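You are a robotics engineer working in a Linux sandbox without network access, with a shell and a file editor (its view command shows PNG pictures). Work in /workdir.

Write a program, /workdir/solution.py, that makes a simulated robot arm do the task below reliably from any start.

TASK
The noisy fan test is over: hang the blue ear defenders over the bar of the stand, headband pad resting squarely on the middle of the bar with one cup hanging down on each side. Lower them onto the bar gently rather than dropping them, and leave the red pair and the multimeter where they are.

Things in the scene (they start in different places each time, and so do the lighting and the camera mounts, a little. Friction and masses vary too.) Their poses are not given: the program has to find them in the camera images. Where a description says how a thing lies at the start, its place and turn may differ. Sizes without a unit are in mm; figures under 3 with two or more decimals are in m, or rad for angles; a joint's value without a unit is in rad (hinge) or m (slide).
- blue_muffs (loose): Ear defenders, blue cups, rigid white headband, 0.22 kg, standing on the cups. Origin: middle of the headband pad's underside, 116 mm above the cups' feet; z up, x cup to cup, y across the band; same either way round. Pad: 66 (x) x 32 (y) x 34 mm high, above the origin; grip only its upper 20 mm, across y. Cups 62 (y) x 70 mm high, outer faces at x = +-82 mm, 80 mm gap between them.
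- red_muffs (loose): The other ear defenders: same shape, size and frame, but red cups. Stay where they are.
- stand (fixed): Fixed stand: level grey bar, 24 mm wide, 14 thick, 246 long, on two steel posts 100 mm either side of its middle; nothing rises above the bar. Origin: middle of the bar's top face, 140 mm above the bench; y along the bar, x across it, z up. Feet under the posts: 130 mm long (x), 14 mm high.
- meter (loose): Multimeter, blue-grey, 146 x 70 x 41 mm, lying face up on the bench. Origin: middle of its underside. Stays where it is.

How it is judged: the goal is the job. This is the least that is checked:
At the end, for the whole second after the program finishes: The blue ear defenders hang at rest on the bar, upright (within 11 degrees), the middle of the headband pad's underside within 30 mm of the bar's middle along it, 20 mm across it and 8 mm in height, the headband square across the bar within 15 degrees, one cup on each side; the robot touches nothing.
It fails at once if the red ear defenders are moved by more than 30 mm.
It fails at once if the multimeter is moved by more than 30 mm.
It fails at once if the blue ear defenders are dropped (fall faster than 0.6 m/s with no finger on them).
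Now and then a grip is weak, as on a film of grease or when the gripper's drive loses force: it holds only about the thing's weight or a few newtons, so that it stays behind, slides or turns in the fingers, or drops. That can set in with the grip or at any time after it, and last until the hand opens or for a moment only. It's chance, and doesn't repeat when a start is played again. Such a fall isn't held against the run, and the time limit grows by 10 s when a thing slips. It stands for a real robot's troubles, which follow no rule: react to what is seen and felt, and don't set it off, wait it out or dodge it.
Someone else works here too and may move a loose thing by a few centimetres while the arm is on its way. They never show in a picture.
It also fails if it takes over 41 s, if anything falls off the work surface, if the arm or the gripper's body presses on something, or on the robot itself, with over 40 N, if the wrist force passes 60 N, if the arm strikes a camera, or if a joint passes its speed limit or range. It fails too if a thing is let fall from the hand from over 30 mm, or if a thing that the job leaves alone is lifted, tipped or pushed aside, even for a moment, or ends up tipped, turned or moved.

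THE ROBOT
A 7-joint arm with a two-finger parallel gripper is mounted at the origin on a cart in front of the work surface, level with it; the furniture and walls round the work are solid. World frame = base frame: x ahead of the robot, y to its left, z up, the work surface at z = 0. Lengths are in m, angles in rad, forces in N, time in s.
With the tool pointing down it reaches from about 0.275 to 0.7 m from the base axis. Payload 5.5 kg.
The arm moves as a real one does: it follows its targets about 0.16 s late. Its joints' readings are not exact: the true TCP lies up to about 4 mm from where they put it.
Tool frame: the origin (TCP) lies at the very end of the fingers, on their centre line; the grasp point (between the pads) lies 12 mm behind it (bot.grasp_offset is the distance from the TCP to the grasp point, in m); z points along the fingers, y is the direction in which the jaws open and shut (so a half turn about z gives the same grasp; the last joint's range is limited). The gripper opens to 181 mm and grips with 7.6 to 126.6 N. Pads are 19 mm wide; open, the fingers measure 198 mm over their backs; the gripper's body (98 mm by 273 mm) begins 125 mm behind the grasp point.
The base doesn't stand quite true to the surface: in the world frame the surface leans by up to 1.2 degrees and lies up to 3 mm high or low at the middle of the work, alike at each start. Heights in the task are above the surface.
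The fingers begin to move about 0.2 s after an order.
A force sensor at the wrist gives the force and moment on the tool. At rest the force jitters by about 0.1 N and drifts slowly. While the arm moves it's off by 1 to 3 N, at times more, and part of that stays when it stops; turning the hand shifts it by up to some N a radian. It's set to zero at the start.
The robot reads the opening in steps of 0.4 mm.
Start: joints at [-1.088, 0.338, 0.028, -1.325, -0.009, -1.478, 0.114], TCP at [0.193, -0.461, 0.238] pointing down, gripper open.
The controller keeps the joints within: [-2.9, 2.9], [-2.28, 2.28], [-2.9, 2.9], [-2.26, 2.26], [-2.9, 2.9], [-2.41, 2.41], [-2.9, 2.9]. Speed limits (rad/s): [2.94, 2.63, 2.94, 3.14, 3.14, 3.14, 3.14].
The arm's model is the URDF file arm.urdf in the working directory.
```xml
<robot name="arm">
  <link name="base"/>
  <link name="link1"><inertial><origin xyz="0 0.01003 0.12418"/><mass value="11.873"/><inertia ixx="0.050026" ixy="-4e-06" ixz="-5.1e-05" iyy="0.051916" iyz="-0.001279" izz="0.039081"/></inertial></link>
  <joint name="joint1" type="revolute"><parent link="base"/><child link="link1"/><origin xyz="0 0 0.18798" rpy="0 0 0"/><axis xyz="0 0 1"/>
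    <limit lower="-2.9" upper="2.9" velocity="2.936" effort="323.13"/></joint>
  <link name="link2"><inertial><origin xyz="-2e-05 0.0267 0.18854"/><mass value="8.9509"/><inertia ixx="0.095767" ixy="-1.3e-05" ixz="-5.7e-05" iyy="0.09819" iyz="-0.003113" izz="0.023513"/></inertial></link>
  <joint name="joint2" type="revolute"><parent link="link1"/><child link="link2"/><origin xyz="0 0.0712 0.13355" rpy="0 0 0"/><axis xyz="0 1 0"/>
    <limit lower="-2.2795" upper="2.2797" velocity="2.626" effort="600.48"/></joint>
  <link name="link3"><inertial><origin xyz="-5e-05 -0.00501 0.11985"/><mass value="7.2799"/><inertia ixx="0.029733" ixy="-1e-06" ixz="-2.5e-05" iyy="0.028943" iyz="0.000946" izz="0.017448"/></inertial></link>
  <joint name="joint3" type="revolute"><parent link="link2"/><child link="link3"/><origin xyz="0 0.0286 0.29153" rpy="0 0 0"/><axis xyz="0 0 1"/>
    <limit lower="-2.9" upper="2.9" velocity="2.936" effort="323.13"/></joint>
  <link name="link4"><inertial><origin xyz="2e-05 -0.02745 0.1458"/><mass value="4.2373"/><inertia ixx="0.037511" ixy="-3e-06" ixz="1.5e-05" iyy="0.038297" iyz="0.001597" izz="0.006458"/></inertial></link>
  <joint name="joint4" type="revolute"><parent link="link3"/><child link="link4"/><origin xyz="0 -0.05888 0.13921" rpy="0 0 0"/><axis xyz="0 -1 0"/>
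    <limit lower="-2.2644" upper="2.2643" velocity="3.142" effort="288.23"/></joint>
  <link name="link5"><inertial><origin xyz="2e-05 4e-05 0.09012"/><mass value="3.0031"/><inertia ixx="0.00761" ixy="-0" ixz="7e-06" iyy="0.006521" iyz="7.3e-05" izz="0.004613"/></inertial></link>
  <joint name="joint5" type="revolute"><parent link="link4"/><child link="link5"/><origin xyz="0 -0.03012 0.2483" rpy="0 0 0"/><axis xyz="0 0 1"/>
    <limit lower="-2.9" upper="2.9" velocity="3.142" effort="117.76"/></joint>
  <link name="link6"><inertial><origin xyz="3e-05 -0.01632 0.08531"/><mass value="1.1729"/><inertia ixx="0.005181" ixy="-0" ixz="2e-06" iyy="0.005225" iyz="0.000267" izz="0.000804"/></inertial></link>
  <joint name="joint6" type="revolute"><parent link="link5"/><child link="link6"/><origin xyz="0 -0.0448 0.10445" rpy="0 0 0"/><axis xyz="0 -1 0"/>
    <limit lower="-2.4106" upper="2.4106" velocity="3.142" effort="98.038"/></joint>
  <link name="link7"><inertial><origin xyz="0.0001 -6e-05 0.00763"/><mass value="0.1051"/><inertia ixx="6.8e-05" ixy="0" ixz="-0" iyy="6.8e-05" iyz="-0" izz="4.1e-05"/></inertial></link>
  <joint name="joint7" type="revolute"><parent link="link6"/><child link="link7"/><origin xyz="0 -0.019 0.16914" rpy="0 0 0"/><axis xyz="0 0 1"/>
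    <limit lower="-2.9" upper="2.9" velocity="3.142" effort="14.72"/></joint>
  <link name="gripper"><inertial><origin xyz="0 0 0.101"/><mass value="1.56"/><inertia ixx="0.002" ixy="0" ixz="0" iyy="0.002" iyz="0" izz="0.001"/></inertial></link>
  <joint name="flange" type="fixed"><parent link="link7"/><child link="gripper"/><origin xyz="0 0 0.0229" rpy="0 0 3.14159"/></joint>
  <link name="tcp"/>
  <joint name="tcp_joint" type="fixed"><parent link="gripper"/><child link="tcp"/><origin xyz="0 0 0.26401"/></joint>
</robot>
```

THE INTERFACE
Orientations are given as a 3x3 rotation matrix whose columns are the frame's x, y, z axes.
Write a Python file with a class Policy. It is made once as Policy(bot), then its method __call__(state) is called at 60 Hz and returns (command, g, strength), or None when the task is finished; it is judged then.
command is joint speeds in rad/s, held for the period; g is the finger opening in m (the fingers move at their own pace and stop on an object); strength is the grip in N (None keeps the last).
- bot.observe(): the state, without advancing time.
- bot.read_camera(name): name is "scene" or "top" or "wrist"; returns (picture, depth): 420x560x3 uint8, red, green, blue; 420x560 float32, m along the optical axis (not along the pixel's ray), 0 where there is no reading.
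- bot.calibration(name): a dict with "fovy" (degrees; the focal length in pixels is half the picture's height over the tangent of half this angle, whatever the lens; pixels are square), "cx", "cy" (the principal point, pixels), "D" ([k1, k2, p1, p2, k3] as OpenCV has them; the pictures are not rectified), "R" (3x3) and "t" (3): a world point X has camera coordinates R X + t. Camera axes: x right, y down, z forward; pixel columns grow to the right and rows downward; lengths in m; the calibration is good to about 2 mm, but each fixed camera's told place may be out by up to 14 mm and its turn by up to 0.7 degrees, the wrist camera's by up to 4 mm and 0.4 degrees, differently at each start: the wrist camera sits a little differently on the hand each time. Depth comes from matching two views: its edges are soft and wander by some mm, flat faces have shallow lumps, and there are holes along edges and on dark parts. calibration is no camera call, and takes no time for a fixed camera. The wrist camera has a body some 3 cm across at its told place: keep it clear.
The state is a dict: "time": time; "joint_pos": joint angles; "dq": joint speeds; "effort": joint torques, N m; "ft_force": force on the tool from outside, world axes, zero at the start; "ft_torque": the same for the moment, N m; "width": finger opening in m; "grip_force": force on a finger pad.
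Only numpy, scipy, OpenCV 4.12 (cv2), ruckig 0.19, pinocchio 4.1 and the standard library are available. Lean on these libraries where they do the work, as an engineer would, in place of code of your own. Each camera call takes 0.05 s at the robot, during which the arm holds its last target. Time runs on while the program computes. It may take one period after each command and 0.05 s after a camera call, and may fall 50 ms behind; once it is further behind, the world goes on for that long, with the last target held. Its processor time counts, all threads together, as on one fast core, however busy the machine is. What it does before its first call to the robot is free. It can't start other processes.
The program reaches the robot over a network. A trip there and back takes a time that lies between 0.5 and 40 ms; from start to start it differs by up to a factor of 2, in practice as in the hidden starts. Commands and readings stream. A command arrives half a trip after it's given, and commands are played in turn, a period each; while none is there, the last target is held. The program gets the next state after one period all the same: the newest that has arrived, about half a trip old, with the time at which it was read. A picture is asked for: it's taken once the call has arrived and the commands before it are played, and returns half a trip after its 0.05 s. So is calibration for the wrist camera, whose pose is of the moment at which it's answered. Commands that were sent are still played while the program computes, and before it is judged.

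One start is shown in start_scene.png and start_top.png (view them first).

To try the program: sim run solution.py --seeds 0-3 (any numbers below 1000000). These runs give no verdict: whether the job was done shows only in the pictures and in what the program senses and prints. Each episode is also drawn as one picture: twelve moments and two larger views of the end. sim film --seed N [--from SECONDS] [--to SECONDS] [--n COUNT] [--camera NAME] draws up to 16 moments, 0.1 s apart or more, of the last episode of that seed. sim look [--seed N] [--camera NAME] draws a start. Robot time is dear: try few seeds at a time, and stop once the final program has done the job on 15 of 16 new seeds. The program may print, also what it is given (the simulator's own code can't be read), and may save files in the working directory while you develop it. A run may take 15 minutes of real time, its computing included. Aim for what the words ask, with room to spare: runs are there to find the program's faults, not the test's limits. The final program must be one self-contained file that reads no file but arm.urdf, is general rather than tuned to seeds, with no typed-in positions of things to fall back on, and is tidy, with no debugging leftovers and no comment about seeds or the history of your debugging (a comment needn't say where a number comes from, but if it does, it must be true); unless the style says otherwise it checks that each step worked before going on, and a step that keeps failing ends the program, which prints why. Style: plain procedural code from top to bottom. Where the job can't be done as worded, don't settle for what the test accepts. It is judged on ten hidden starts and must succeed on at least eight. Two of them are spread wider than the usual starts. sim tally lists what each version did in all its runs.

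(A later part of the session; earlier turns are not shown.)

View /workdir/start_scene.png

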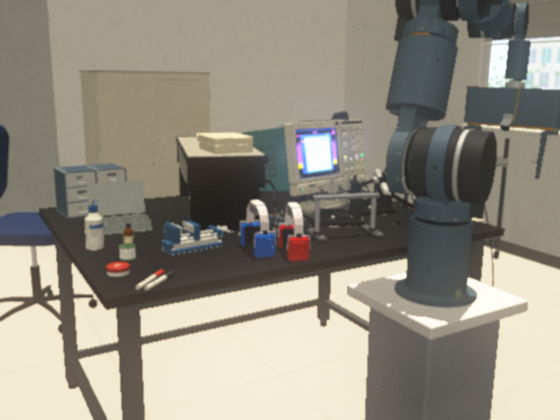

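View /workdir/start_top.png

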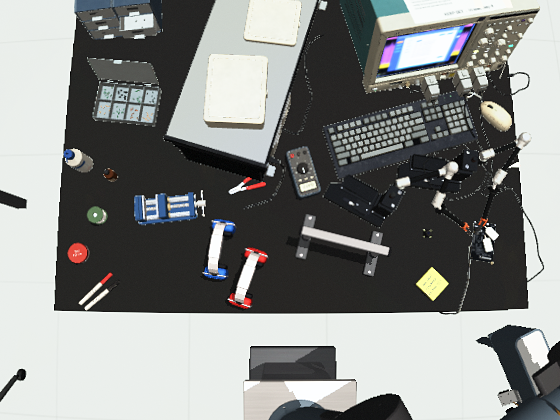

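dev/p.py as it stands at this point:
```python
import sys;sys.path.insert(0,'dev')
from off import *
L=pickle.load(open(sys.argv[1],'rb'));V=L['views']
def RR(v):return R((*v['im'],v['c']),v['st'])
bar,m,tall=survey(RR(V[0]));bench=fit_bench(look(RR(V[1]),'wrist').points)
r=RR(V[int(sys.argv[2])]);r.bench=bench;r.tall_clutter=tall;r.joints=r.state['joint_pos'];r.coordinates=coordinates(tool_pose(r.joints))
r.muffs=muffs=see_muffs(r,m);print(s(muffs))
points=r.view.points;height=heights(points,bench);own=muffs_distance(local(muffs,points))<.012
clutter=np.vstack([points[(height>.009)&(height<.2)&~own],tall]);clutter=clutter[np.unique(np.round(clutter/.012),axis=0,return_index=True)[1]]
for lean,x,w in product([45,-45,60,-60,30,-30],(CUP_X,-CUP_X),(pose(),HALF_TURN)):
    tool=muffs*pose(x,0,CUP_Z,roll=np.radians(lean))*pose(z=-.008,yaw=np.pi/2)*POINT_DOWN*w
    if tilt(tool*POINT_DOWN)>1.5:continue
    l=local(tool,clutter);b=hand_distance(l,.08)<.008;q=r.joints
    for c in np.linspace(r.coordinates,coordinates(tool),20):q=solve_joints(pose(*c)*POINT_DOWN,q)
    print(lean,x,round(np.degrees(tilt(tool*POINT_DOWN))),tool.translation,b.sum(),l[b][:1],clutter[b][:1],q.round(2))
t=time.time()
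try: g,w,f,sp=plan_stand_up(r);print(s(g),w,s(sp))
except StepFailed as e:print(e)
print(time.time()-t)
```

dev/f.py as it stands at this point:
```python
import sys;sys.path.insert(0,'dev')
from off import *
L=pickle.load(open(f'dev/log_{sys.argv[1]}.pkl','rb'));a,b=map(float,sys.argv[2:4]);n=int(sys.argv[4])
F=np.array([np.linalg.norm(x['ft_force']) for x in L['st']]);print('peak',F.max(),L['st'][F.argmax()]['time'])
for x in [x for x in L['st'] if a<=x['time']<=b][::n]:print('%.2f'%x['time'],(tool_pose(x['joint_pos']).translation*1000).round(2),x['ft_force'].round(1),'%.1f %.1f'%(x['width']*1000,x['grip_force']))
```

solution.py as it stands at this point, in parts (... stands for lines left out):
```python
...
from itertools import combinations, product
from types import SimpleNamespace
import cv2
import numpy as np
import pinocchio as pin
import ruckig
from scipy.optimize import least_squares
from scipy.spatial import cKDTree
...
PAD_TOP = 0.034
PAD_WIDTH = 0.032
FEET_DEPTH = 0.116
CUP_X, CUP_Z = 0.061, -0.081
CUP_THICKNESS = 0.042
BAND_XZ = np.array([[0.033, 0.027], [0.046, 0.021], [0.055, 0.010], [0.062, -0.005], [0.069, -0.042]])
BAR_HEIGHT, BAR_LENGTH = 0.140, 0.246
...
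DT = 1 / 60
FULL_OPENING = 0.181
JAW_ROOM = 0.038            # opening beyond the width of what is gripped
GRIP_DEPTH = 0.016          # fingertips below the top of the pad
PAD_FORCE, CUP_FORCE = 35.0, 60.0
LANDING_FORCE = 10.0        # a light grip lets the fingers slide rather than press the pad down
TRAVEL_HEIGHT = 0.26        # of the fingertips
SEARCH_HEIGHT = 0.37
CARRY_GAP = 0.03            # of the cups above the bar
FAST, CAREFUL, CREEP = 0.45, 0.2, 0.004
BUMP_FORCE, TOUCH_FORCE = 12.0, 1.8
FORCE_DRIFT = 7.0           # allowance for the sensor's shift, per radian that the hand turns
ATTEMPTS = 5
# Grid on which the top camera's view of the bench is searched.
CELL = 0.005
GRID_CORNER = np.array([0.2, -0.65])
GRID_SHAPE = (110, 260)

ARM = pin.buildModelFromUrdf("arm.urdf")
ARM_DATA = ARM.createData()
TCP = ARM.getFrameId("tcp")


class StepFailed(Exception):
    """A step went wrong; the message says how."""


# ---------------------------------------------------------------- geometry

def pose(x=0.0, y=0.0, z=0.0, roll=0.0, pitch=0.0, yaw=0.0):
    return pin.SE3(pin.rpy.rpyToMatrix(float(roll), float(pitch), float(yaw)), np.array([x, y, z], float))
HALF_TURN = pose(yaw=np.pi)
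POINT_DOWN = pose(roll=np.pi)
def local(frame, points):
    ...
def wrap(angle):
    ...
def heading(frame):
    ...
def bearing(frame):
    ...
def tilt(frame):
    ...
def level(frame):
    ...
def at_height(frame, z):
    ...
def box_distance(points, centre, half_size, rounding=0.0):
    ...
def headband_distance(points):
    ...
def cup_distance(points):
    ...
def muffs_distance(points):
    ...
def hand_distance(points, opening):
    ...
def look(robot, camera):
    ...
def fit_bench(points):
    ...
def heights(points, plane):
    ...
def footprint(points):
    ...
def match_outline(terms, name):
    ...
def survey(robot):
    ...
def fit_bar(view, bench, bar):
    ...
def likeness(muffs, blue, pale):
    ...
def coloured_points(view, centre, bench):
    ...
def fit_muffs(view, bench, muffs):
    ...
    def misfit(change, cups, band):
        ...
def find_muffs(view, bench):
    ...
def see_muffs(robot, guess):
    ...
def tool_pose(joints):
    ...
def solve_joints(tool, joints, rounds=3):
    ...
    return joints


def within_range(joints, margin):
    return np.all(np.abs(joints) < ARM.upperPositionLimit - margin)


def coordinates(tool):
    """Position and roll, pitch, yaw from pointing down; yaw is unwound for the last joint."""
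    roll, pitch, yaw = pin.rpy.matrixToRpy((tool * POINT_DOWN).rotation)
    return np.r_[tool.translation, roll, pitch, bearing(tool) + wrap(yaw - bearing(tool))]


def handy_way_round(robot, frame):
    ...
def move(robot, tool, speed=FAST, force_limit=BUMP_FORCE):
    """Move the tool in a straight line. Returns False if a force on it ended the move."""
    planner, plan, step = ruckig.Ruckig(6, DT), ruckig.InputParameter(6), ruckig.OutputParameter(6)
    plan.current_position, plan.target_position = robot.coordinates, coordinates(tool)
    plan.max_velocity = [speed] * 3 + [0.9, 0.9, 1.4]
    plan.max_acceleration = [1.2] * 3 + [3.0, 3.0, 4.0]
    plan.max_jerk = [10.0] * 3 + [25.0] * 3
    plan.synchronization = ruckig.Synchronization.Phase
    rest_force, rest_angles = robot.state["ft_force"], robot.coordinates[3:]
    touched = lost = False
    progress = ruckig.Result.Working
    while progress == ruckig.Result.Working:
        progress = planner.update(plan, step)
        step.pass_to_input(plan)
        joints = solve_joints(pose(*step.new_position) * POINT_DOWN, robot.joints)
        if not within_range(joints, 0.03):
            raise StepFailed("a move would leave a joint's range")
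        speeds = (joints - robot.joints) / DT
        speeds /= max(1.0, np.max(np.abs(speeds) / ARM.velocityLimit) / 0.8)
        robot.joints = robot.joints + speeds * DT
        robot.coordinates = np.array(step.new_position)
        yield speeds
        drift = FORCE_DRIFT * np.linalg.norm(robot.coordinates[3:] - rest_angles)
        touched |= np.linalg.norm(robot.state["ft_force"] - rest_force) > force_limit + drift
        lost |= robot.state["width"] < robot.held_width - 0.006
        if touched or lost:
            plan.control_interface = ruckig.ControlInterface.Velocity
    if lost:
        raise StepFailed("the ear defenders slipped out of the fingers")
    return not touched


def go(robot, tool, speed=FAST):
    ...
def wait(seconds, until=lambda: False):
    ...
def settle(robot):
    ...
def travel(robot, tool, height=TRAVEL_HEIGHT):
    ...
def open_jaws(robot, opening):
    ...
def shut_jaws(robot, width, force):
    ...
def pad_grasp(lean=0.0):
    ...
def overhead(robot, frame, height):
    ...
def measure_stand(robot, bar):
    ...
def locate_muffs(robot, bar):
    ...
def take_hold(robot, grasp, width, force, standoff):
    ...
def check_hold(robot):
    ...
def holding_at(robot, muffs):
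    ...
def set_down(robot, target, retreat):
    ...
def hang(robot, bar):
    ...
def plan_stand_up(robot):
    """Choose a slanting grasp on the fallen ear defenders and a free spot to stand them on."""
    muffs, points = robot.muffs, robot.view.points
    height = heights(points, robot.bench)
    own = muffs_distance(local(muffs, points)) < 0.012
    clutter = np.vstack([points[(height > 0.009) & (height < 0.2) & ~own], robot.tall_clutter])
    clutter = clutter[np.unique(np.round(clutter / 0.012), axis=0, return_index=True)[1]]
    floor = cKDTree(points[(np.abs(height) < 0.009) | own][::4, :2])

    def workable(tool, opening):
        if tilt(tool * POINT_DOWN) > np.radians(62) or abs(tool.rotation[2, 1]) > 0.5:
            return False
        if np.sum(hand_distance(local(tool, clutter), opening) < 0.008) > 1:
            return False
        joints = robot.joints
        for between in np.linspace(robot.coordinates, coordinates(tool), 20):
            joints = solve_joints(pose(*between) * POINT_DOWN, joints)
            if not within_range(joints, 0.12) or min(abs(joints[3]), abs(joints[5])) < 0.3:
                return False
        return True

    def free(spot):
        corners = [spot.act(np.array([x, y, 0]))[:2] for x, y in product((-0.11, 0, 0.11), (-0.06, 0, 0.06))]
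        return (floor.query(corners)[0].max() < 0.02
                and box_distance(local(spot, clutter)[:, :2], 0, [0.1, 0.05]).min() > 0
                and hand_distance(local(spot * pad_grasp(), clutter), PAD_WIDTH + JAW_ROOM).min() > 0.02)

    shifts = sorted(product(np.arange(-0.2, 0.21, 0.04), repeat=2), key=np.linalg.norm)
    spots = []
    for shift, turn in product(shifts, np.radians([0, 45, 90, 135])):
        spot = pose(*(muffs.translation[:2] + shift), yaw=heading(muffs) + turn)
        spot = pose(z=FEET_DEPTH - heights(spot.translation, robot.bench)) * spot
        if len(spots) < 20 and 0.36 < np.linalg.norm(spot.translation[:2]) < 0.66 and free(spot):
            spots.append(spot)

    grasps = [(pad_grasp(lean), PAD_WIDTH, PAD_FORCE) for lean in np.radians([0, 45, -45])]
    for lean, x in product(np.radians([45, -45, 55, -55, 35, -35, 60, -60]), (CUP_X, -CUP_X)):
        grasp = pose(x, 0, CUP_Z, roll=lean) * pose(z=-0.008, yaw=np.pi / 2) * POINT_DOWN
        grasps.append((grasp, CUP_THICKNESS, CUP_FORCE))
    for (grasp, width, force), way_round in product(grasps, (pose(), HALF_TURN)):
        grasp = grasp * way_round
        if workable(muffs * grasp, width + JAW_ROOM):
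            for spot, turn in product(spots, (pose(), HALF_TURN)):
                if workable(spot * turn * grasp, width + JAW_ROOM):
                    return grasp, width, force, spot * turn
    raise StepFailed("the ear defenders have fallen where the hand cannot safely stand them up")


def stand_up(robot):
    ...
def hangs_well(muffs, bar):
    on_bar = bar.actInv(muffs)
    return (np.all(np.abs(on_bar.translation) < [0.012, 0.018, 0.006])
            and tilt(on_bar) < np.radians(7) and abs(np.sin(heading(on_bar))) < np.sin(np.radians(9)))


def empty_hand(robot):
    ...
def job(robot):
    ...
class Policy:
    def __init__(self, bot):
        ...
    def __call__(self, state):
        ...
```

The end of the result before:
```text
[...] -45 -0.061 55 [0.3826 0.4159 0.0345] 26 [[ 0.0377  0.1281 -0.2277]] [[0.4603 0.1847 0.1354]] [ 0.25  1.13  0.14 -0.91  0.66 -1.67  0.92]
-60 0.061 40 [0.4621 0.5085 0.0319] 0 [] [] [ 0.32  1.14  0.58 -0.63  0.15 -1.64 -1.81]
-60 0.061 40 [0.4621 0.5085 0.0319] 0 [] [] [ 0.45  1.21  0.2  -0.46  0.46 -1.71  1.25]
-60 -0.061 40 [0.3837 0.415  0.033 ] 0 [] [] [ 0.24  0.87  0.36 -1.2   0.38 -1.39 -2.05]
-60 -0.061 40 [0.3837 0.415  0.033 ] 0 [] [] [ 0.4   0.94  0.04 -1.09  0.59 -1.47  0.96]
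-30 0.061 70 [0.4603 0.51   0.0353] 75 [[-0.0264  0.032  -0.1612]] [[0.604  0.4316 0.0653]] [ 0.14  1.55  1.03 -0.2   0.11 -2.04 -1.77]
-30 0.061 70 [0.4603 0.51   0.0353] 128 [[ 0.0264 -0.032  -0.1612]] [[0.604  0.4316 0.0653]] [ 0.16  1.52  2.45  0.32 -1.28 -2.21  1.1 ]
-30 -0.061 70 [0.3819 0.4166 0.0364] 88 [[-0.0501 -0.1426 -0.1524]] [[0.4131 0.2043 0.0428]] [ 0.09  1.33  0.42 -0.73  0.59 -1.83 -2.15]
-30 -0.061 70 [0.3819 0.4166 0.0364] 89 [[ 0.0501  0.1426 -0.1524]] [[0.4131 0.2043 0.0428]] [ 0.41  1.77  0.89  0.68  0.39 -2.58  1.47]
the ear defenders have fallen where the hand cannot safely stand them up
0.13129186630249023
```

```bash
cd /workdir; cat >> dev/p.py <<'E'
im=np.zeros((600,1300,3),'u1')
def px(p):return (int(750-p[1]*1000),int(850-p[0]*1000))
for p in points[abs(height)<.009]:cv2.circle(im,px(p),2,(70,70,70),-1)
for p in points[own]:cv2.circle(im,px(p),2,(255,70,70),-1)
for p in clutter:cv2.circle(im,px(p),3,(0,min(255,int(p[2]*1700)),255),-1)
cv2.imwrite('dev/a.png',im);print(bench,fit_bench(points))
E
OMP_NUM_THREADS=1 python3 dev/p.py dev/fall4.pkl 7 | tail -1
```

View /workdir/dev/a.png

```text
[-0.0124  0.0031  0.0073] [-0.0104 -0.0002  0.0074]
```

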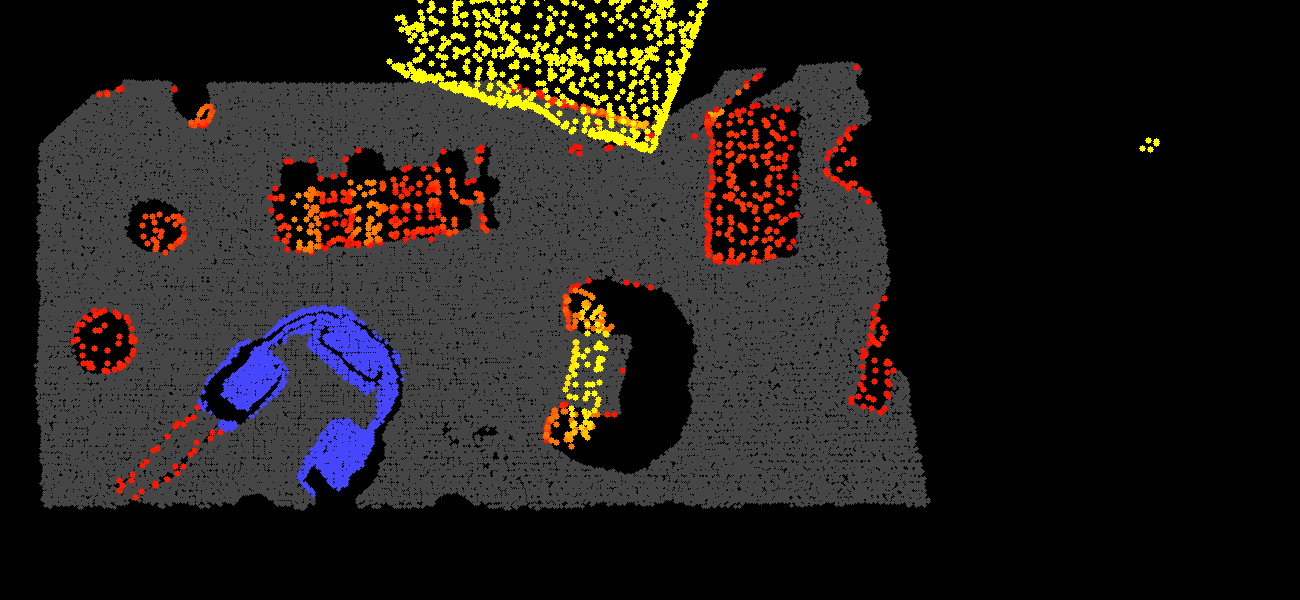

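```bash
cd /workdir; cat > dev/p2.py <<'E'
exec(open('dev/p.py').read().split('for lean')[0])
import inspect
src=inspect.getsource(plan_stand_up).replace("    grasps = [(pad","    print([ (s(x)[0].round(2),s(x)[1][2]) for x in spots])\n    grasps = [(pad")
src=src.replace("> 1:\n","> 1:\n            print('hit',s(tool*POINT_DOWN))\n").replace("< 0.3:\n","< 0.3:\n                print('joint',s(tool*POINT_DOWN),joints.round(2))\n")
exec(src)
print(plan_stand_up(r))
E
python3 dev/p2.py dev/fall4.pkl 7 2>&1 | head -70; sed -n '/^def plan_stand_up/,/^def stand_up/p' solution.py | head -5
```

```text
(array([0.4879, 0.4071, 0.0245]), array([100. ,   0.5,  50. ]))
[(array([0.49, 0.41, 0.12]), np.float64(50.0)), (array([0.49, 0.41, 0.12]), np.float64(95.0)), (array([0.49, 0.41, 0.12]), np.float64(140.0)), (array([0.49, 0.41, 0.12]), np.float64(-175.0)), (array([0.45, 0.41, 0.12]), np.float64(50.0)), (array([0.45, 0.41, 0.12]), np.float64(95.0)), (array([0.45, 0.41, 0.12]), np.float64(-175.0)), (array([0.49, 0.37, 0.12]), np.float64(50.0)), (array([0.49, 0.37, 0.12]), np.float64(95.0)), (array([0.49, 0.37, 0.12]), np.float64(140.0)), (array([0.49, 0.37, 0.12]), np.float64(-175.0)), (array([0.45, 0.37, 0.12]), np.float64(50.0)), (array([0.45, 0.37, 0.12]), np.float64(95.0)), (array([0.53, 0.37, 0.12]), np.float64(95.0)), (array([0.41, 0.41, 0.12]), np.float64(95.0)), (array([0.49, 0.33, 0.12]), np.float64(50.0)), (array([0.49, 0.33, 0.12]), np.float64(95.0)), (array([0.49, 0.33, 0.12]), np.float64(140.0)), (array([0.49, 0.33, 0.12]), np.float64(-175.0)), (array([0.41, 0.37, 0.12]), np.float64(95.0))]
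hit (array([0.461 , 0.5094, 0.0334]), array([  0.9, -55. , 139.3]))
hit (array([0.461 , 0.5094, 0.0334]), array([ -0.9,  55. , -40.7]))
hit (array([0.3826, 0.4159, 0.0345]), array([  0.9, -55. , 139.3]))
hit (array([0.3826, 0.4159, 0.0345]), array([ -0.9,  55. , -40.7]))
joint (array([0.4617, 0.5088, 0.0324]), array([  0.7, -45. , 139.5])) [ 0.82  0.73  0.16 -0.27 -0.13 -2.15  0.87]
joint (array([0.4617, 0.5088, 0.0324]), array([ -0.7,  45. , -40.5])) [ 0.82  0.73  0.16 -0.27 -0.13 -2.15  0.87]
joint (array([0.3833, 0.4153, 0.0335]), array([  0.7, -45. , 139.5])) [ 0.82  0.73  0.16 -0.27 -0.13 -2.15  0.87]
joint (array([0.3833, 0.4153, 0.0335]), array([ -0.7,  45. , -40.5])) [ 0.82  0.73  0.16 -0.27 -0.13 -2.15  0.87]
joint (array([0.4621, 0.5085, 0.0319]), array([  0.7, -40. , 139.6])) [ 0.82  0.73  0.16 -0.27 -0.13 -2.15  0.87]
joint (array([0.4621, 0.5085, 0.0319]), array([ -0.7,  40. , -40.4])) [ 0.82  0.73  0.16 -0.27 -0.13 -2.15  0.87]
joint (array([0.3837, 0.415 , 0.033 ]), array([  0.7, -40. , 139.6])) [ 0.82  0.73  0.16 -0.27 -0.13 -2.15  0.87]
joint (array([0.3837, 0.415 , 0.033 ]), array([ -0.7,  40. , -40.4])) [ 0.82  0.73  0.16 -0.27 -0.13 -2.15  0.87]
Traceback (most recent call last):
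  File "/workdir/dev/p2.py", line 6, in <module>
    print(plan_stand_up(r))
          ~~~~~~~~~~~~~^^^
  File "<string>", line 49, in plan_stand_up
solution.StepFailed: the ear defenders have fallen where the hand cannot safely stand them up
def plan_stand_up(robot):
    """Choose a slanting grasp on the fallen ear defenders and a free spot to stand them on."""
    muffs, points = robot.muffs, robot.view.points
    height = heights(points, robot.bench)
    own = muffs_distance(local(muffs, points)) < 0.012
```

```bash
cd /workdir; python3 - <<'E'
s=open('solution.py').read()
def rep(a,b):
    global s
    assert s.count(a)==1,a
    s=s.replace(a,b)
rep('''TCP = ARM.getFrameId("tcp")
''','''TCP = ARM.getFrameId("tcp")
SHOULDER = np.array([0, 0, 0.322])  # in the world
WRIST = np.array([0, 0, -0.456])    # in the tool frame
WRIST_REACH = 0.76                  # from the shoulder, with the elbow still bent
''')
rep('''def coordinates(tool):''','''def within_reach(tool):
    """The tool pose, leant about the fingertips as far as is needed to keep the elbow bent."""
    for lean in np.arange(0, 0.5, 0.01):
        turn = pose(yaw=bearing(tool), pitch=-lean) * pose(yaw=-bearing(tool))
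        leant = pin.SE3(turn.rotation @ tool.rotation, tool.translation)
        if np.linalg.norm(leant.act(WRIST) - SHOULDER) < WRIST_REACH:
            return leant
    raise StepFailed("a move would go beyond the arm's reach")


def coordinates(tool):''')
rep("np.arange(0, 0.5, 0.01)","np.arange(0, 1.2, 0.01)")
rep("robot.coordinates, coordinates(tool)\n","robot.coordinates, coordinates(within_reach(tool))\n")
rep("[0.012, 0.018, 0.006]","[0.007, 0.012, 0.005]")
rep("np.radians(7) and","np.radians(6) and");rep("np.radians(9)))","np.radians(7)))")
open('solution.py','w').write(s)
E
(cat solution.py dev/log_tail.py dev/drop_tail.py; echo "WINDOW=(1.85,2.1)") > dev/drop.py; time sim run dev/drop.py --seeds 4-7 | cut -c1-150
```

```text
seed 4: ran (25.12 s, 1.58 s of it while the program computed)
  peaks (forces smoothed over 0.04 s; joint_speed as a share of its limit): {'wrist_N': 5.84, 'joint_speed': 0.79}
  printed:
      4.4 see [488.2 351.8 117.7] [ -1.1   0.7 -29.2] | tool [  14.7    0.4 -142.4] [-1.1  0.7  0.8]
      5.9 see [488.  350.9 117.7] [ -1.    0.5 -29. ] | tool [ -1.4  -1.6 -60.4] [-0.1 -0.   0.3]
      7.3 see [489.4 352.2 118.9] [ -1.7   1.2 -28.9] | tool [  1.    1.5 -16.7] [-0.7  0.6  0.2]
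      INJECT at 9.2
      8.8 see [490.6 350.9 286.7] [ -2.3   0.8 -29. ] | tool [  0.9   1.8 -16.9] [-1.3  0.4  0.2]
    At 10.1 s the ear defenders slipped out of the fingers.
      12.1 see [501.2 378.8  31.6] [-90.1   0.4 -50.3] | tool [  72.4  348.  -339. ] [-90.2   0.5 -50.3]
      14.0 see [503.  377.   32.1] [-90.3   0.3 -50.1] | tool [  37.7  -11.1 -339.7] [-93.1   0.4 -50.1]
      16.7 see [505.  376.7  33.2] [-90.1   0.4 -49.8] | tool [ 65.5 -63.6 -30.3] [-70.1  -0.2 -90. ]
      18.3 see [504.7 377.1  33.1] [-90.4   0.3 -49.6] | tool [ 72.8 -60.4  44.4] [-63.7  -0.3 -89.9]
      21.7 see [503.4 375.4 345. ] [  0.1   0.1 -95.1] | tool [ 73.2 -60.5  44.6] [-63.6  -0.1 -90.1]
    At 22.9 s a move would leave a joint's range.
    At 23.3 s a move would leave a joint's range.
    At 23.6 s a move would leave a joint's range.
    At 23.8 s a move would leave a joint's range.
    Giving up after 5 attempts: a move would leave a joint's range.
       /workdir/dev/log_71897.pkl
seed 5: ran (32.16 s, 1.57 s of it while the program computed)
  peaks (forces smoothed over 0.04 s; joint_speed as a share of its limit): {'wrist_N': 22.85, 'joint_speed': 0.71}
  printed:
      3.7 see [524.8  82.  120.7] [ -1.    0.3 -68.9] | tool [   4.8    3.7 -138.8] [-0.9  0.3 -2.9]
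      5.3 see [524.1  81.7 120.3] [ -1.3   0.1 -68.1] | tool [ -0.5  -1.7 -59.9] [-0.4 -0.1  0.9]
      6.7 see [524.1  82.1 120.6] [ -1.3   0.5 -67.6] | tool [ -0.9  -0.  -17.7] [-0.   0.4  0.6]
      INJECT at 8.7
      8.2 see [525.1  81.9 286.6] [ -1.8  -1.3 -68.1] | tool [ -0.1   0.9 -21.8] [-0.6 -1.3 -0.2]
    At 9.6 s the ear defenders slipped out of the fingers.
      11.4 see [484.8 -43.1 120.9] [ -0.6   0.6 -20.6] | tool [  78.8  165.9 -250.2] [ -0.7   0.8 -20.7]
      13.4 see [485.1 -43.5 120.4] [ -0.5   0.5 -20.5] | tool [ -0.8   1.1 -60.2] [0.1 0.  0.2]
      14.8 see [485.4 -42.8 120.7] [ -1.7   0.6 -19.9] | tool [  0.    0.1 -17.7] [-1.1  0.1  0.6]
    At 15.8 s the ear defenders slipped out of the fingers.
      17.8 see [482.5 -44.  121.4] [ -0.9   0.9 -19.5] | tool [  47.    -1.7 -247. ] [ -0.7   0.8 -19.5]
      19.6 see [482.1 -45.6 120.3] [ -0.7   0.6 -20.9] | tool [ -0.7  -2.7 -60.9] [ 0.1 -0.2 -1.4]
      21.0 see [482.  -46.5 120.5] [ -0.7   0.7 -20.4] | tool [ -0.2   0.1 -17.9] [0.  0.1 0.6]
      21.0-21.8 move done=False left [  -1.4    2.2 -124.4]
    At 22.2 s the hand bumped into something.
      22.5-23.9 move done=False left [ 1.1 -0.2 10.9]
      24.3-25.1 move done=False left [ -1.1   2.4 -16.2]
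    At 25.6 s the hand bumped into something.
      26.6 see [481.8 -44.5 120.7] [ -1.3   0.4 -20.3] | tool [-1.70e+00 -1.00e-01 -1.41e+02] [-1.3  0.6  0. ]
      28.2 see [481.4 -44.2 120.3] [ -1.1   0.4 -20.4] | tool [ -1.6  -0.4 -59.6] [ 0.2  0.1 -0.2]
      29.5 see [482.  -43.7 120.6] [ -1.1   0.7 -20.8] | tool [ -0.1   1.3 -17.8] [ 0.   0.4 -0.3]
      29.5-30.4 move done=False left [ -0.3   2.8 -71.1]
    At 30.9 s the hand bumped into something.
    Giving up after 5 attempts: the hand bumped into something.
       /workdir/dev/log_67257.pkl
seed 6: ran (23.76 s, 1.21 s of it while the program computed)
  peaks (forces smoothed over 0.04 s; joint_speed as a share of its limit): {'wrist_N': 5.73, 'joint_speed': 0.7}
  printed:
      3.7 see [504.5  72.5 123.4] [ -0.4   0.3 -66.9] | tool [  -3.6    0.9 -136.9] [-0.4  0.4 -0.9]
      5.1 see [503.6  71.4 123.1] [ -1.2   0.4 -66. ] | tool [  0.3  -2.3 -59.4] [-0.9  0.2  0.9]
      6.4 see [504.9  71.2 123.6] [ -1.5   1.  -66.2] | tool [  1.    0.9 -17.3] [-0.3  0.5 -0.1]
      INJECT at 8.5
      7.8 see [505.7  70.  293.8] [ -1.7   0.9 -66.4] | tool [  1.1   1.6 -16.7] [-0.5  0.5 -0.4]
    At 9.3 s the ear defenders slipped out of the fingers.
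      11.1 see [ 442.6 -103.7  147.4] [  0.3   0.7 -25.9] | tool [  60.8   94.4 -222.2] [  0.2   0.8 -25.9]
      ONBAR [ -1.1 -97.8   0.1] [  0.3   0.7 159.2] bar [ 432.7 -201.1  147.3] [  0.   -0.  174.9]
      13.0 see [ 441.9 -104.4  147.3] [ -1.1   0.7 -25.3] | tool [ -1.5  -1.2 -59.6] [-1.4  0.1  0.6]
      14.3 see [ 442.7 -104.3  147.6] [ -1.1   1.4 -25.4] | tool [  0.4   0.4 -17.7] [-0.1  0.7 -0. ]
      15.8 see [ 443.3 -104.   294.2] [ -1.3   1.  -25.6] | tool [  0.8   0.6 -17.4] [-0.2  0.5 -0.3]
      17.0 see [ 431.9 -200.3  293.7] [-0.1  0.4 -5.1] | tool [  0.8   1.2 -17.2] [-0.3  0.7 -0.2]
      18.4 see [ 433.1 -202.3  162.8] [ 0.1 -0.1 -4.8] | tool [  0.6   1.3 -18. ] [-0.1  0.8  0.2]
      19.2-20.3 move done=False left [ 0.4 -0.2  5.8]
      22.3 see [ 431.9 -201.1  147.4] [-0.2  0.8 -4.7] | tool [  -1.    -0.3 -112.7] [-0.2  0.8  0.4]
      ONBAR [0.8 0.1 0.1] [  -0.2    0.8 -179.5] bar [ 432.7 -201.1  147.3] [  0.   -0.  174.9]
    Done: the blue ear defenders hang on the bar.
       /workdir/dev/log_27542.pkl
seed 7: ran (24.62 s, 1.84 s of it while the program computed)
  peaks (forces smoothed over 0.04 s; joint_speed as a share of its limit): {'wrist_N': 4.56, 'joint_speed': 0.63}
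  printed:
      4.0 see [489.1 345.7 123.3] [ -1.1   0.4 -76.4] | tool [  -2.5   -0.9 -136.7] [-1.1  0.5  1.6]
      5.5 see [488.5 345.  123. ] [ -2.    0.4 -75.8] | tool [ -0.6  -2.3 -59.9] [-1.1 -0.   0.8]
      6.8 see [491.5 346.  123.6] [ -2.1   0.6 -75.9] | tool [ -0.2   2.9 -17.1] [-0.1  0.2 -0.1]
      INJECT at 8.9
      8.3 see [491.  346.2 291.9] [ -2.3   0.7 -76.2] | tool [ -0.2   2.7 -17.4] [-0.3  0.1 -0.4]
    At 9.8 s the ear defenders slipped out of the fingers.
      11.8 see [626.7 244.1  27.2] [-99.7   0.8 -41. ] | tool [ 184.8  303.3 -343.4] [-99.8   0.9 -41. ]
      13.6 see [627.  241.7  29.3] [-99.7   1.2 -37.9] | tool [  11.9  -16.8 -343.8] [-105.7    4.6  -38.2]
    At 13.6 s the ear defenders have fallen where the hand cannot safely stand them up.
      15.1 see [629.2 241.4  29.6] [-99.4   1.2 -40.2] | tool [  -4.2   -7.8 -231.4] [-101.9    2.7   -2.4]
      16.6 see [628.2 241.   29.2] [-99.6   1.  -39.1] | tool [   5.4  -18.5 -343.7] [-106.3    4.6  -39.4]
    At 16.6 s the ear defenders have fallen where the hand cannot safely stand them up.
      18.3 see [628.6 241.7  28.8] [-99.7   1.  -39.9] | tool [  -5.2   -9.1 -232.3] [-102.2    2.4   -0.9]
      19.9 see [628.6 241.4  28.9] [-99.9   1.  -38.5] | tool [   7.4  -18.1 -344.2] [-106.5    4.6  -38.8]
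    At 19.9 s the ear defenders have fallen where the hand cannot safely stand them up.
      21.6 see [627.4 241.5  29.4] [-99.8   1.7 -38.5] | tool [  -6.9  -12.6 -231.3] [-1.028e+02  3.400e+00 -1.000e-01]
      23.1 see [627.6 242.   29.2] [-99.8   0.4 -41.2] | tool [  11.5  -14.8 -342.3] [-105.9    3.5  -41.3]
    At 23.1 s the ear defenders have fallen where the hand cannot safely stand them up.
    Giving up after 5 attempts: the ear defenders have fallen where the hand cannot safely stand them up.
       /workdir/dev/log_37184.pkl
seed 4 drawn, picture: /workdir/pics/film_24_4.png
seed 5 drawn, picture: /workdir/pics/film_24_5.png
seed 6 drawn, picture: /workdir/pics/film_24_6.png
seed 7 drawn, picture: /workdir/pics/film_24_7.png
4 run

real	1m14.758s
user	0m0.068s
sys	0m0.012s
```

View /workdir/pics/film_24_4.png

View /workdir/pics/film_24_5.png

View /workdir/pics/film_24_7.png

```bash
cd /workdir; cp dev/log_71897.pkl dev/fall4b.pkl; cp dev/log_37184.pkl dev/fall7.pkl; python3 -c "
import pickle
L=pickle.load(open('dev/fall4b.pkl','rb'))
for x in [x for x in L['st'] if 14<x['time']<23.2][::25]:print(round(x['time'],1),x['joint_pos'].round(2),round(x['width'],4))
"; python3 dev/f.py 67257 6.6 8.7 8;python3 dev/f.py 67257 14.8 15.9 3
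```

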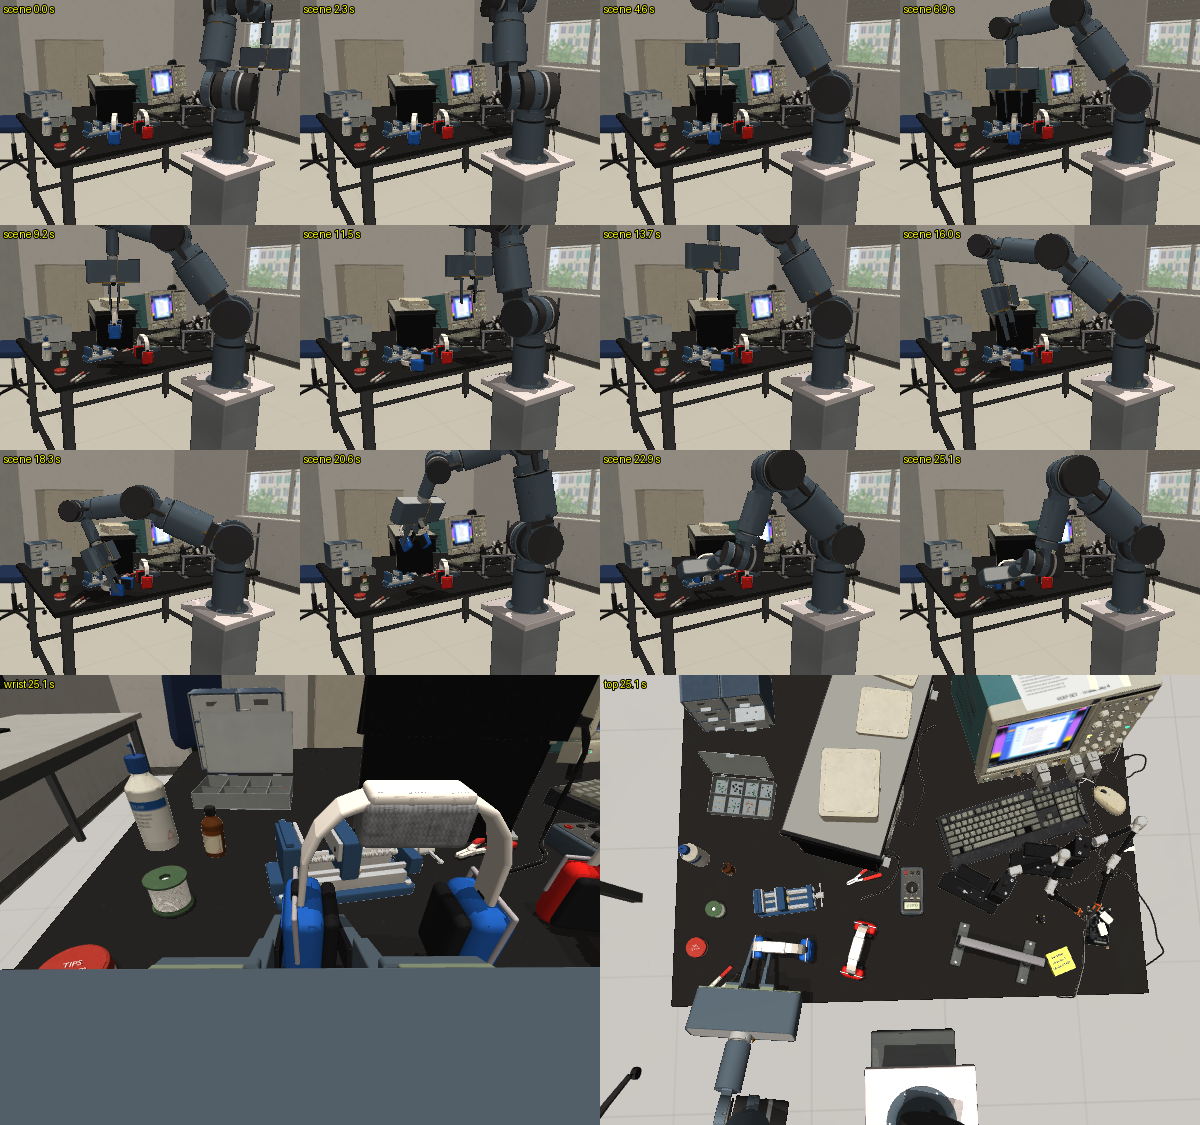

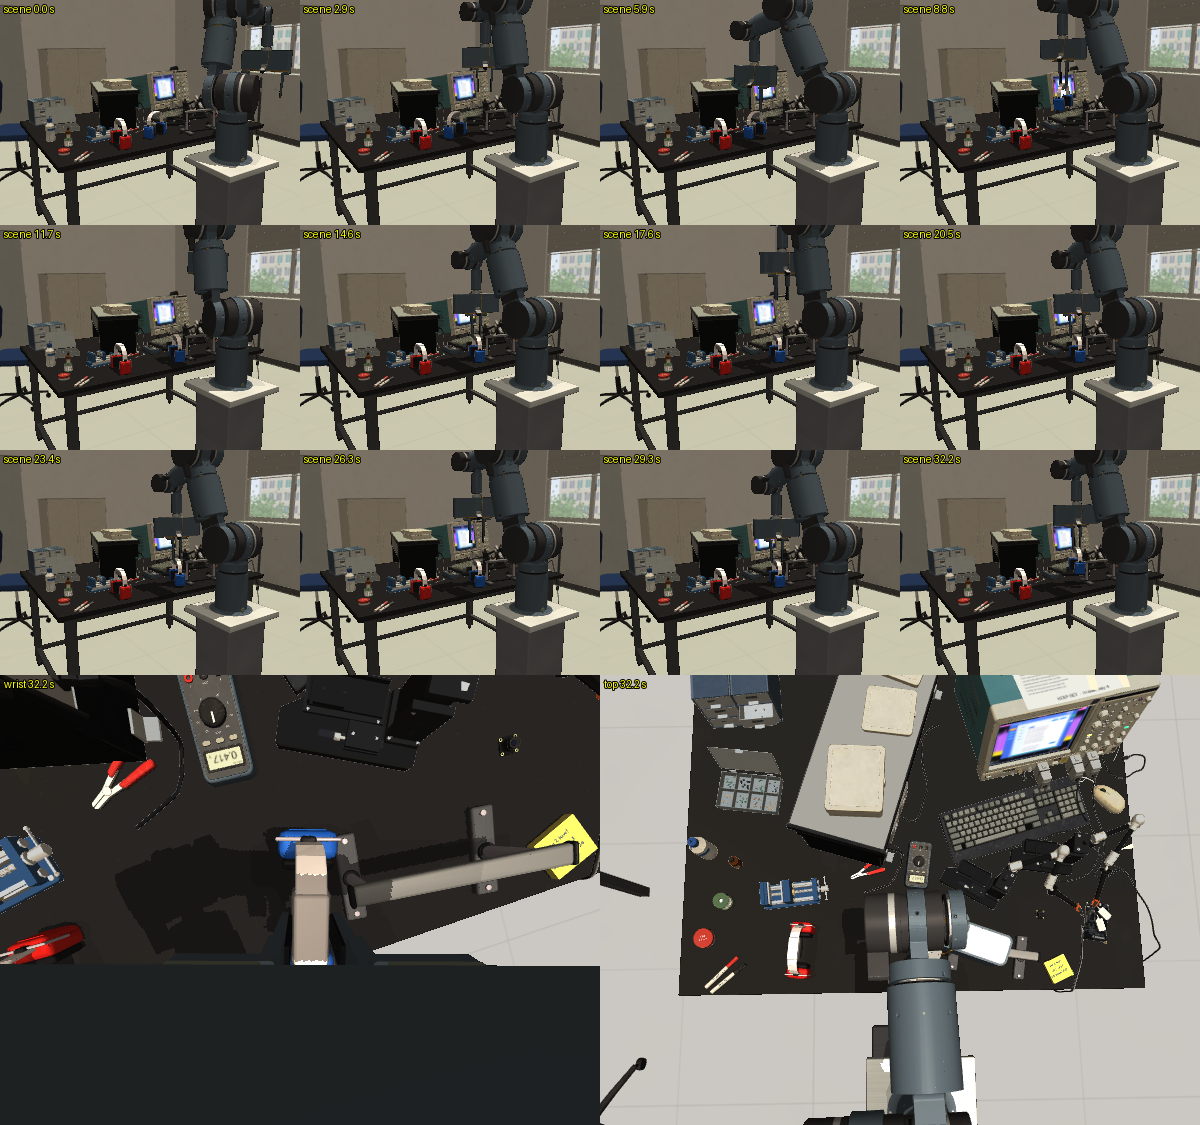

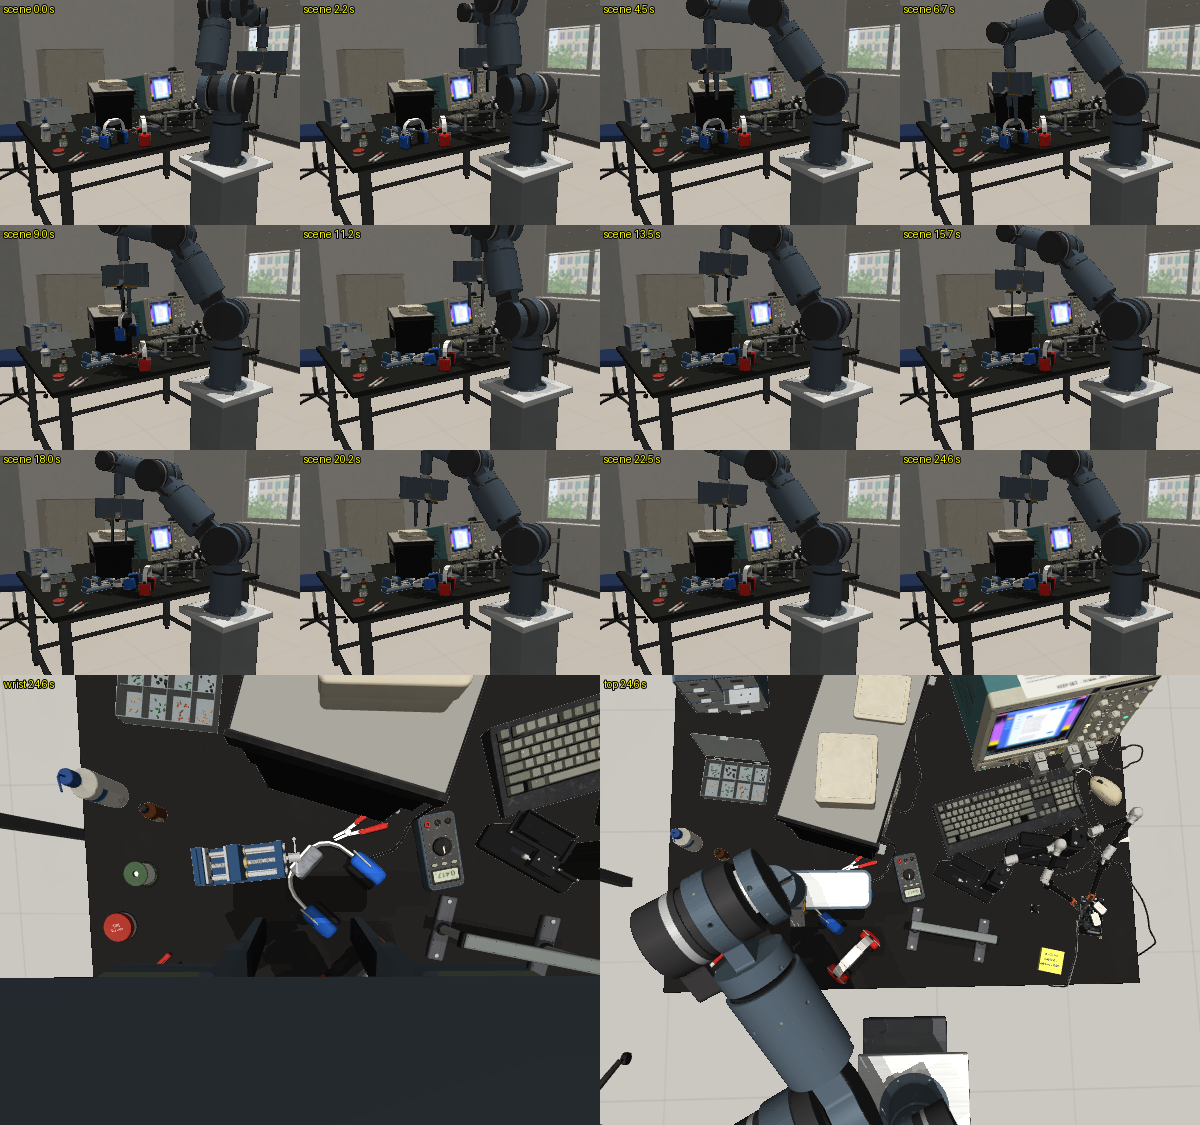

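```text
14.0 [ 0.76  0.57  0.11 -0.57 -0.07 -1.95  0.81] 0.0699
14.7 [ 0.76  0.59  0.07 -0.57 -0.03 -1.95  0.73] 0.0799
15.1 [ 0.75  0.7   0.09 -0.58 -0.01 -1.96  0.29] 0.0799
15.5 [ 0.79  0.77  0.06 -0.55 -0.   -1.97  0.13] 0.0799
15.9 [ 0.79  0.87  0.03 -0.59  0.02 -1.92  0.12] 0.0799
16.3 [ 0.79  1.02  0.03 -0.56  0.02 -1.89  0.12] 0.0799
16.9 [ 0.79  1.07  0.03 -0.53  0.02 -1.89  0.11] 0.0799
17.3 [ 0.79  1.1   0.02 -0.52  0.03 -1.89  0.11] 0.0799
17.7 [ 0.79  1.17  0.02 -0.53  0.04 -1.9   0.1 ] 0.0799
18.1 [ 0.79  1.18  0.02 -0.53  0.04 -1.9   0.1 ] 0.0456
18.7 [ 0.8   1.17  0.01 -0.54  0.05 -1.9   0.1 ] 0.0408
19.1 [ 0.81  0.93 -0.03 -0.61  0.07 -1.94  0.09] 0.0408
19.5 [ 0.81  0.81 -0.02 -0.53  0.06 -2.05  0.11] 0.0408
19.9 [ 0.84  0.66 -0.09 -0.78  0.08 -1.8   0.16] 0.0408
20.4 [ 1.04  0.36 -0.2  -1.33 -0.05 -1.22  0.48] 0.0408
20.8 [ 1.36  0.26 -0.27 -1.76 -0.61 -0.81  1.3 ] 0.0408
21.2 [ 1.53  0.48 -0.28 -1.91 -1.2  -0.92  2.19] 0.0408
21.6 [ 1.48  0.56 -0.17 -1.91 -1.31 -1.05  2.36] 0.0408
22.1 [ 1.44  0.56 -0.13 -1.91 -1.34 -1.07  2.4 ] 0.0408
22.5 [ 1.38  0.68 -0.07 -1.98 -1.46 -1.07  2.61] 0.0408
22.9 [ 1.35  0.84 -0.03 -1.99 -1.57 -1.06  2.81] 0.0408
peak 25.503167845248033 24.0167
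6.60 [524.84  81.4  138.33] [-1.8 -0.6  0.4] 32.0 0.2
6.87 [524.82  81.37 138.31] [ 0.4 -0.1 -0.6] 30.9 35.0
7.00 [524.83  81.47 138.32] [ 0.5 -0.7 -0.2] 30.9 35.0
7.13 [520.76  81.8  140.06] [-1.1 -0.7 -4.7] 30.9 35.0
7.27 [519.44  83.3  162.4 ] [ 1.1 -0.7 -3.8] 30.9 35.0
7.40 [521.03  83.88 204.84] [ 0.6 -2.1 -2. ] 30.9 19.3
7.53 [523.54  84.45 253.25] [ 0.1 -0.4 -0. ] 30.2 35.0
7.67 [524.96  84.91 288.85] [-0.5  0.  -0.4] 30.2 35.0
7.80 [525.2   84.82 305.99] [ 0.2 -0.1  0.1] 30.2 35.0
7.93 [524.47  84.26 308.17] [ 0.4  0.  -2.1] 30.2 35.0
8.07 [524.46  82.31 308.1 ] [ 0.6 -0.2 -2. ] 30.2 35.0
8.33 [525.02  81.32 309.01] [ 0.2  0.3 -1.8] 30.2 35.0
8.47 [524.96  80.65 309.16] [ 0.4  0.6 -2.2] 30.2 35.0
8.60 [524.26  74.68 309.2 ] [ 0.3  2.7 -0.8] 30.2 35.0
peak 25.503167845248033 24.0167
14.90 [485.47 -43.33 138.41] [-2.6 -2.3  0.5] 31.3 12.0
14.95 [485.46 -43.47 138.4 ] [-2.2 -2.  -0.5] 31.3 11.2
15.00 [485.44 -43.63 138.4 ] [-2.1 -1.9 -0.8] 31.6 11.2
15.05 [485.42 -43.85 138.4 ] [-2.3 -1.7 -0.8] 31.6 11.1
15.10 [485.2  -44.17 138.44] [ 0.3 -1.5 -1.4] 31.6 11.1
15.15 [482.11 -44.42 139.38] [-1.3 -1.5 -3.2] 31.3 11.1
15.20 [479.34 -44.18 143.52] [-4.2 -2.4 -3.4] 31.3 11.1
15.25 [479.16 -43.58 151.38] [-3.1 -2.8 -2.7] 27.6 10.0
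15.30 [479.8  -42.9  162.47] [-2.1 -2.6 -3. ] 11.4 0.0
15.35 [480.39 -42.6  176.45] [-1.6 -1.9 -2.8] 4.0 0.0
15.40 [481.05 -42.61 192.85] [-1.3 -2.5 -1.9] 1.5 0.0
15.45 [481.9  -42.54 210.87] [-1.7 -2.3 -0.4] 0.4 0.0
15.50 [482.9  -42.43 229.46] [-2.5 -2.5 -0.4] 0.4 0.0
15.55 [483.91 -42.3  247.4 ] [-2.4 -1.4  0.3] 0.4 0.0
15.60 [484.76 -42.18 263.54] [-1.9 -1.4  0.7] 0.4 0.0
15.65 [485.34 -42.07 277.11] [-1.4 -2.8  2.1] 0.4 0.0
15.70 [485.65 -41.98 287.8 ] [-1.4 -2.2  0. ] 0.4 0.0
15.75 [485.79 -41.94 295.87] [-1.9 -1.5  1.1] 0.4 0.0
15.80 [485.8  -41.98 301.36] [-1.4 -2.1  0.8] 0.4 0.0
15.85 [485.61 -42.02 304.7 ] [-1.3 -2.1  0.8] 0.4 0.0
15.90 [485.35 -42.04 306.58] [-2.2 -2.2  0.3] 0.4 0.0
```

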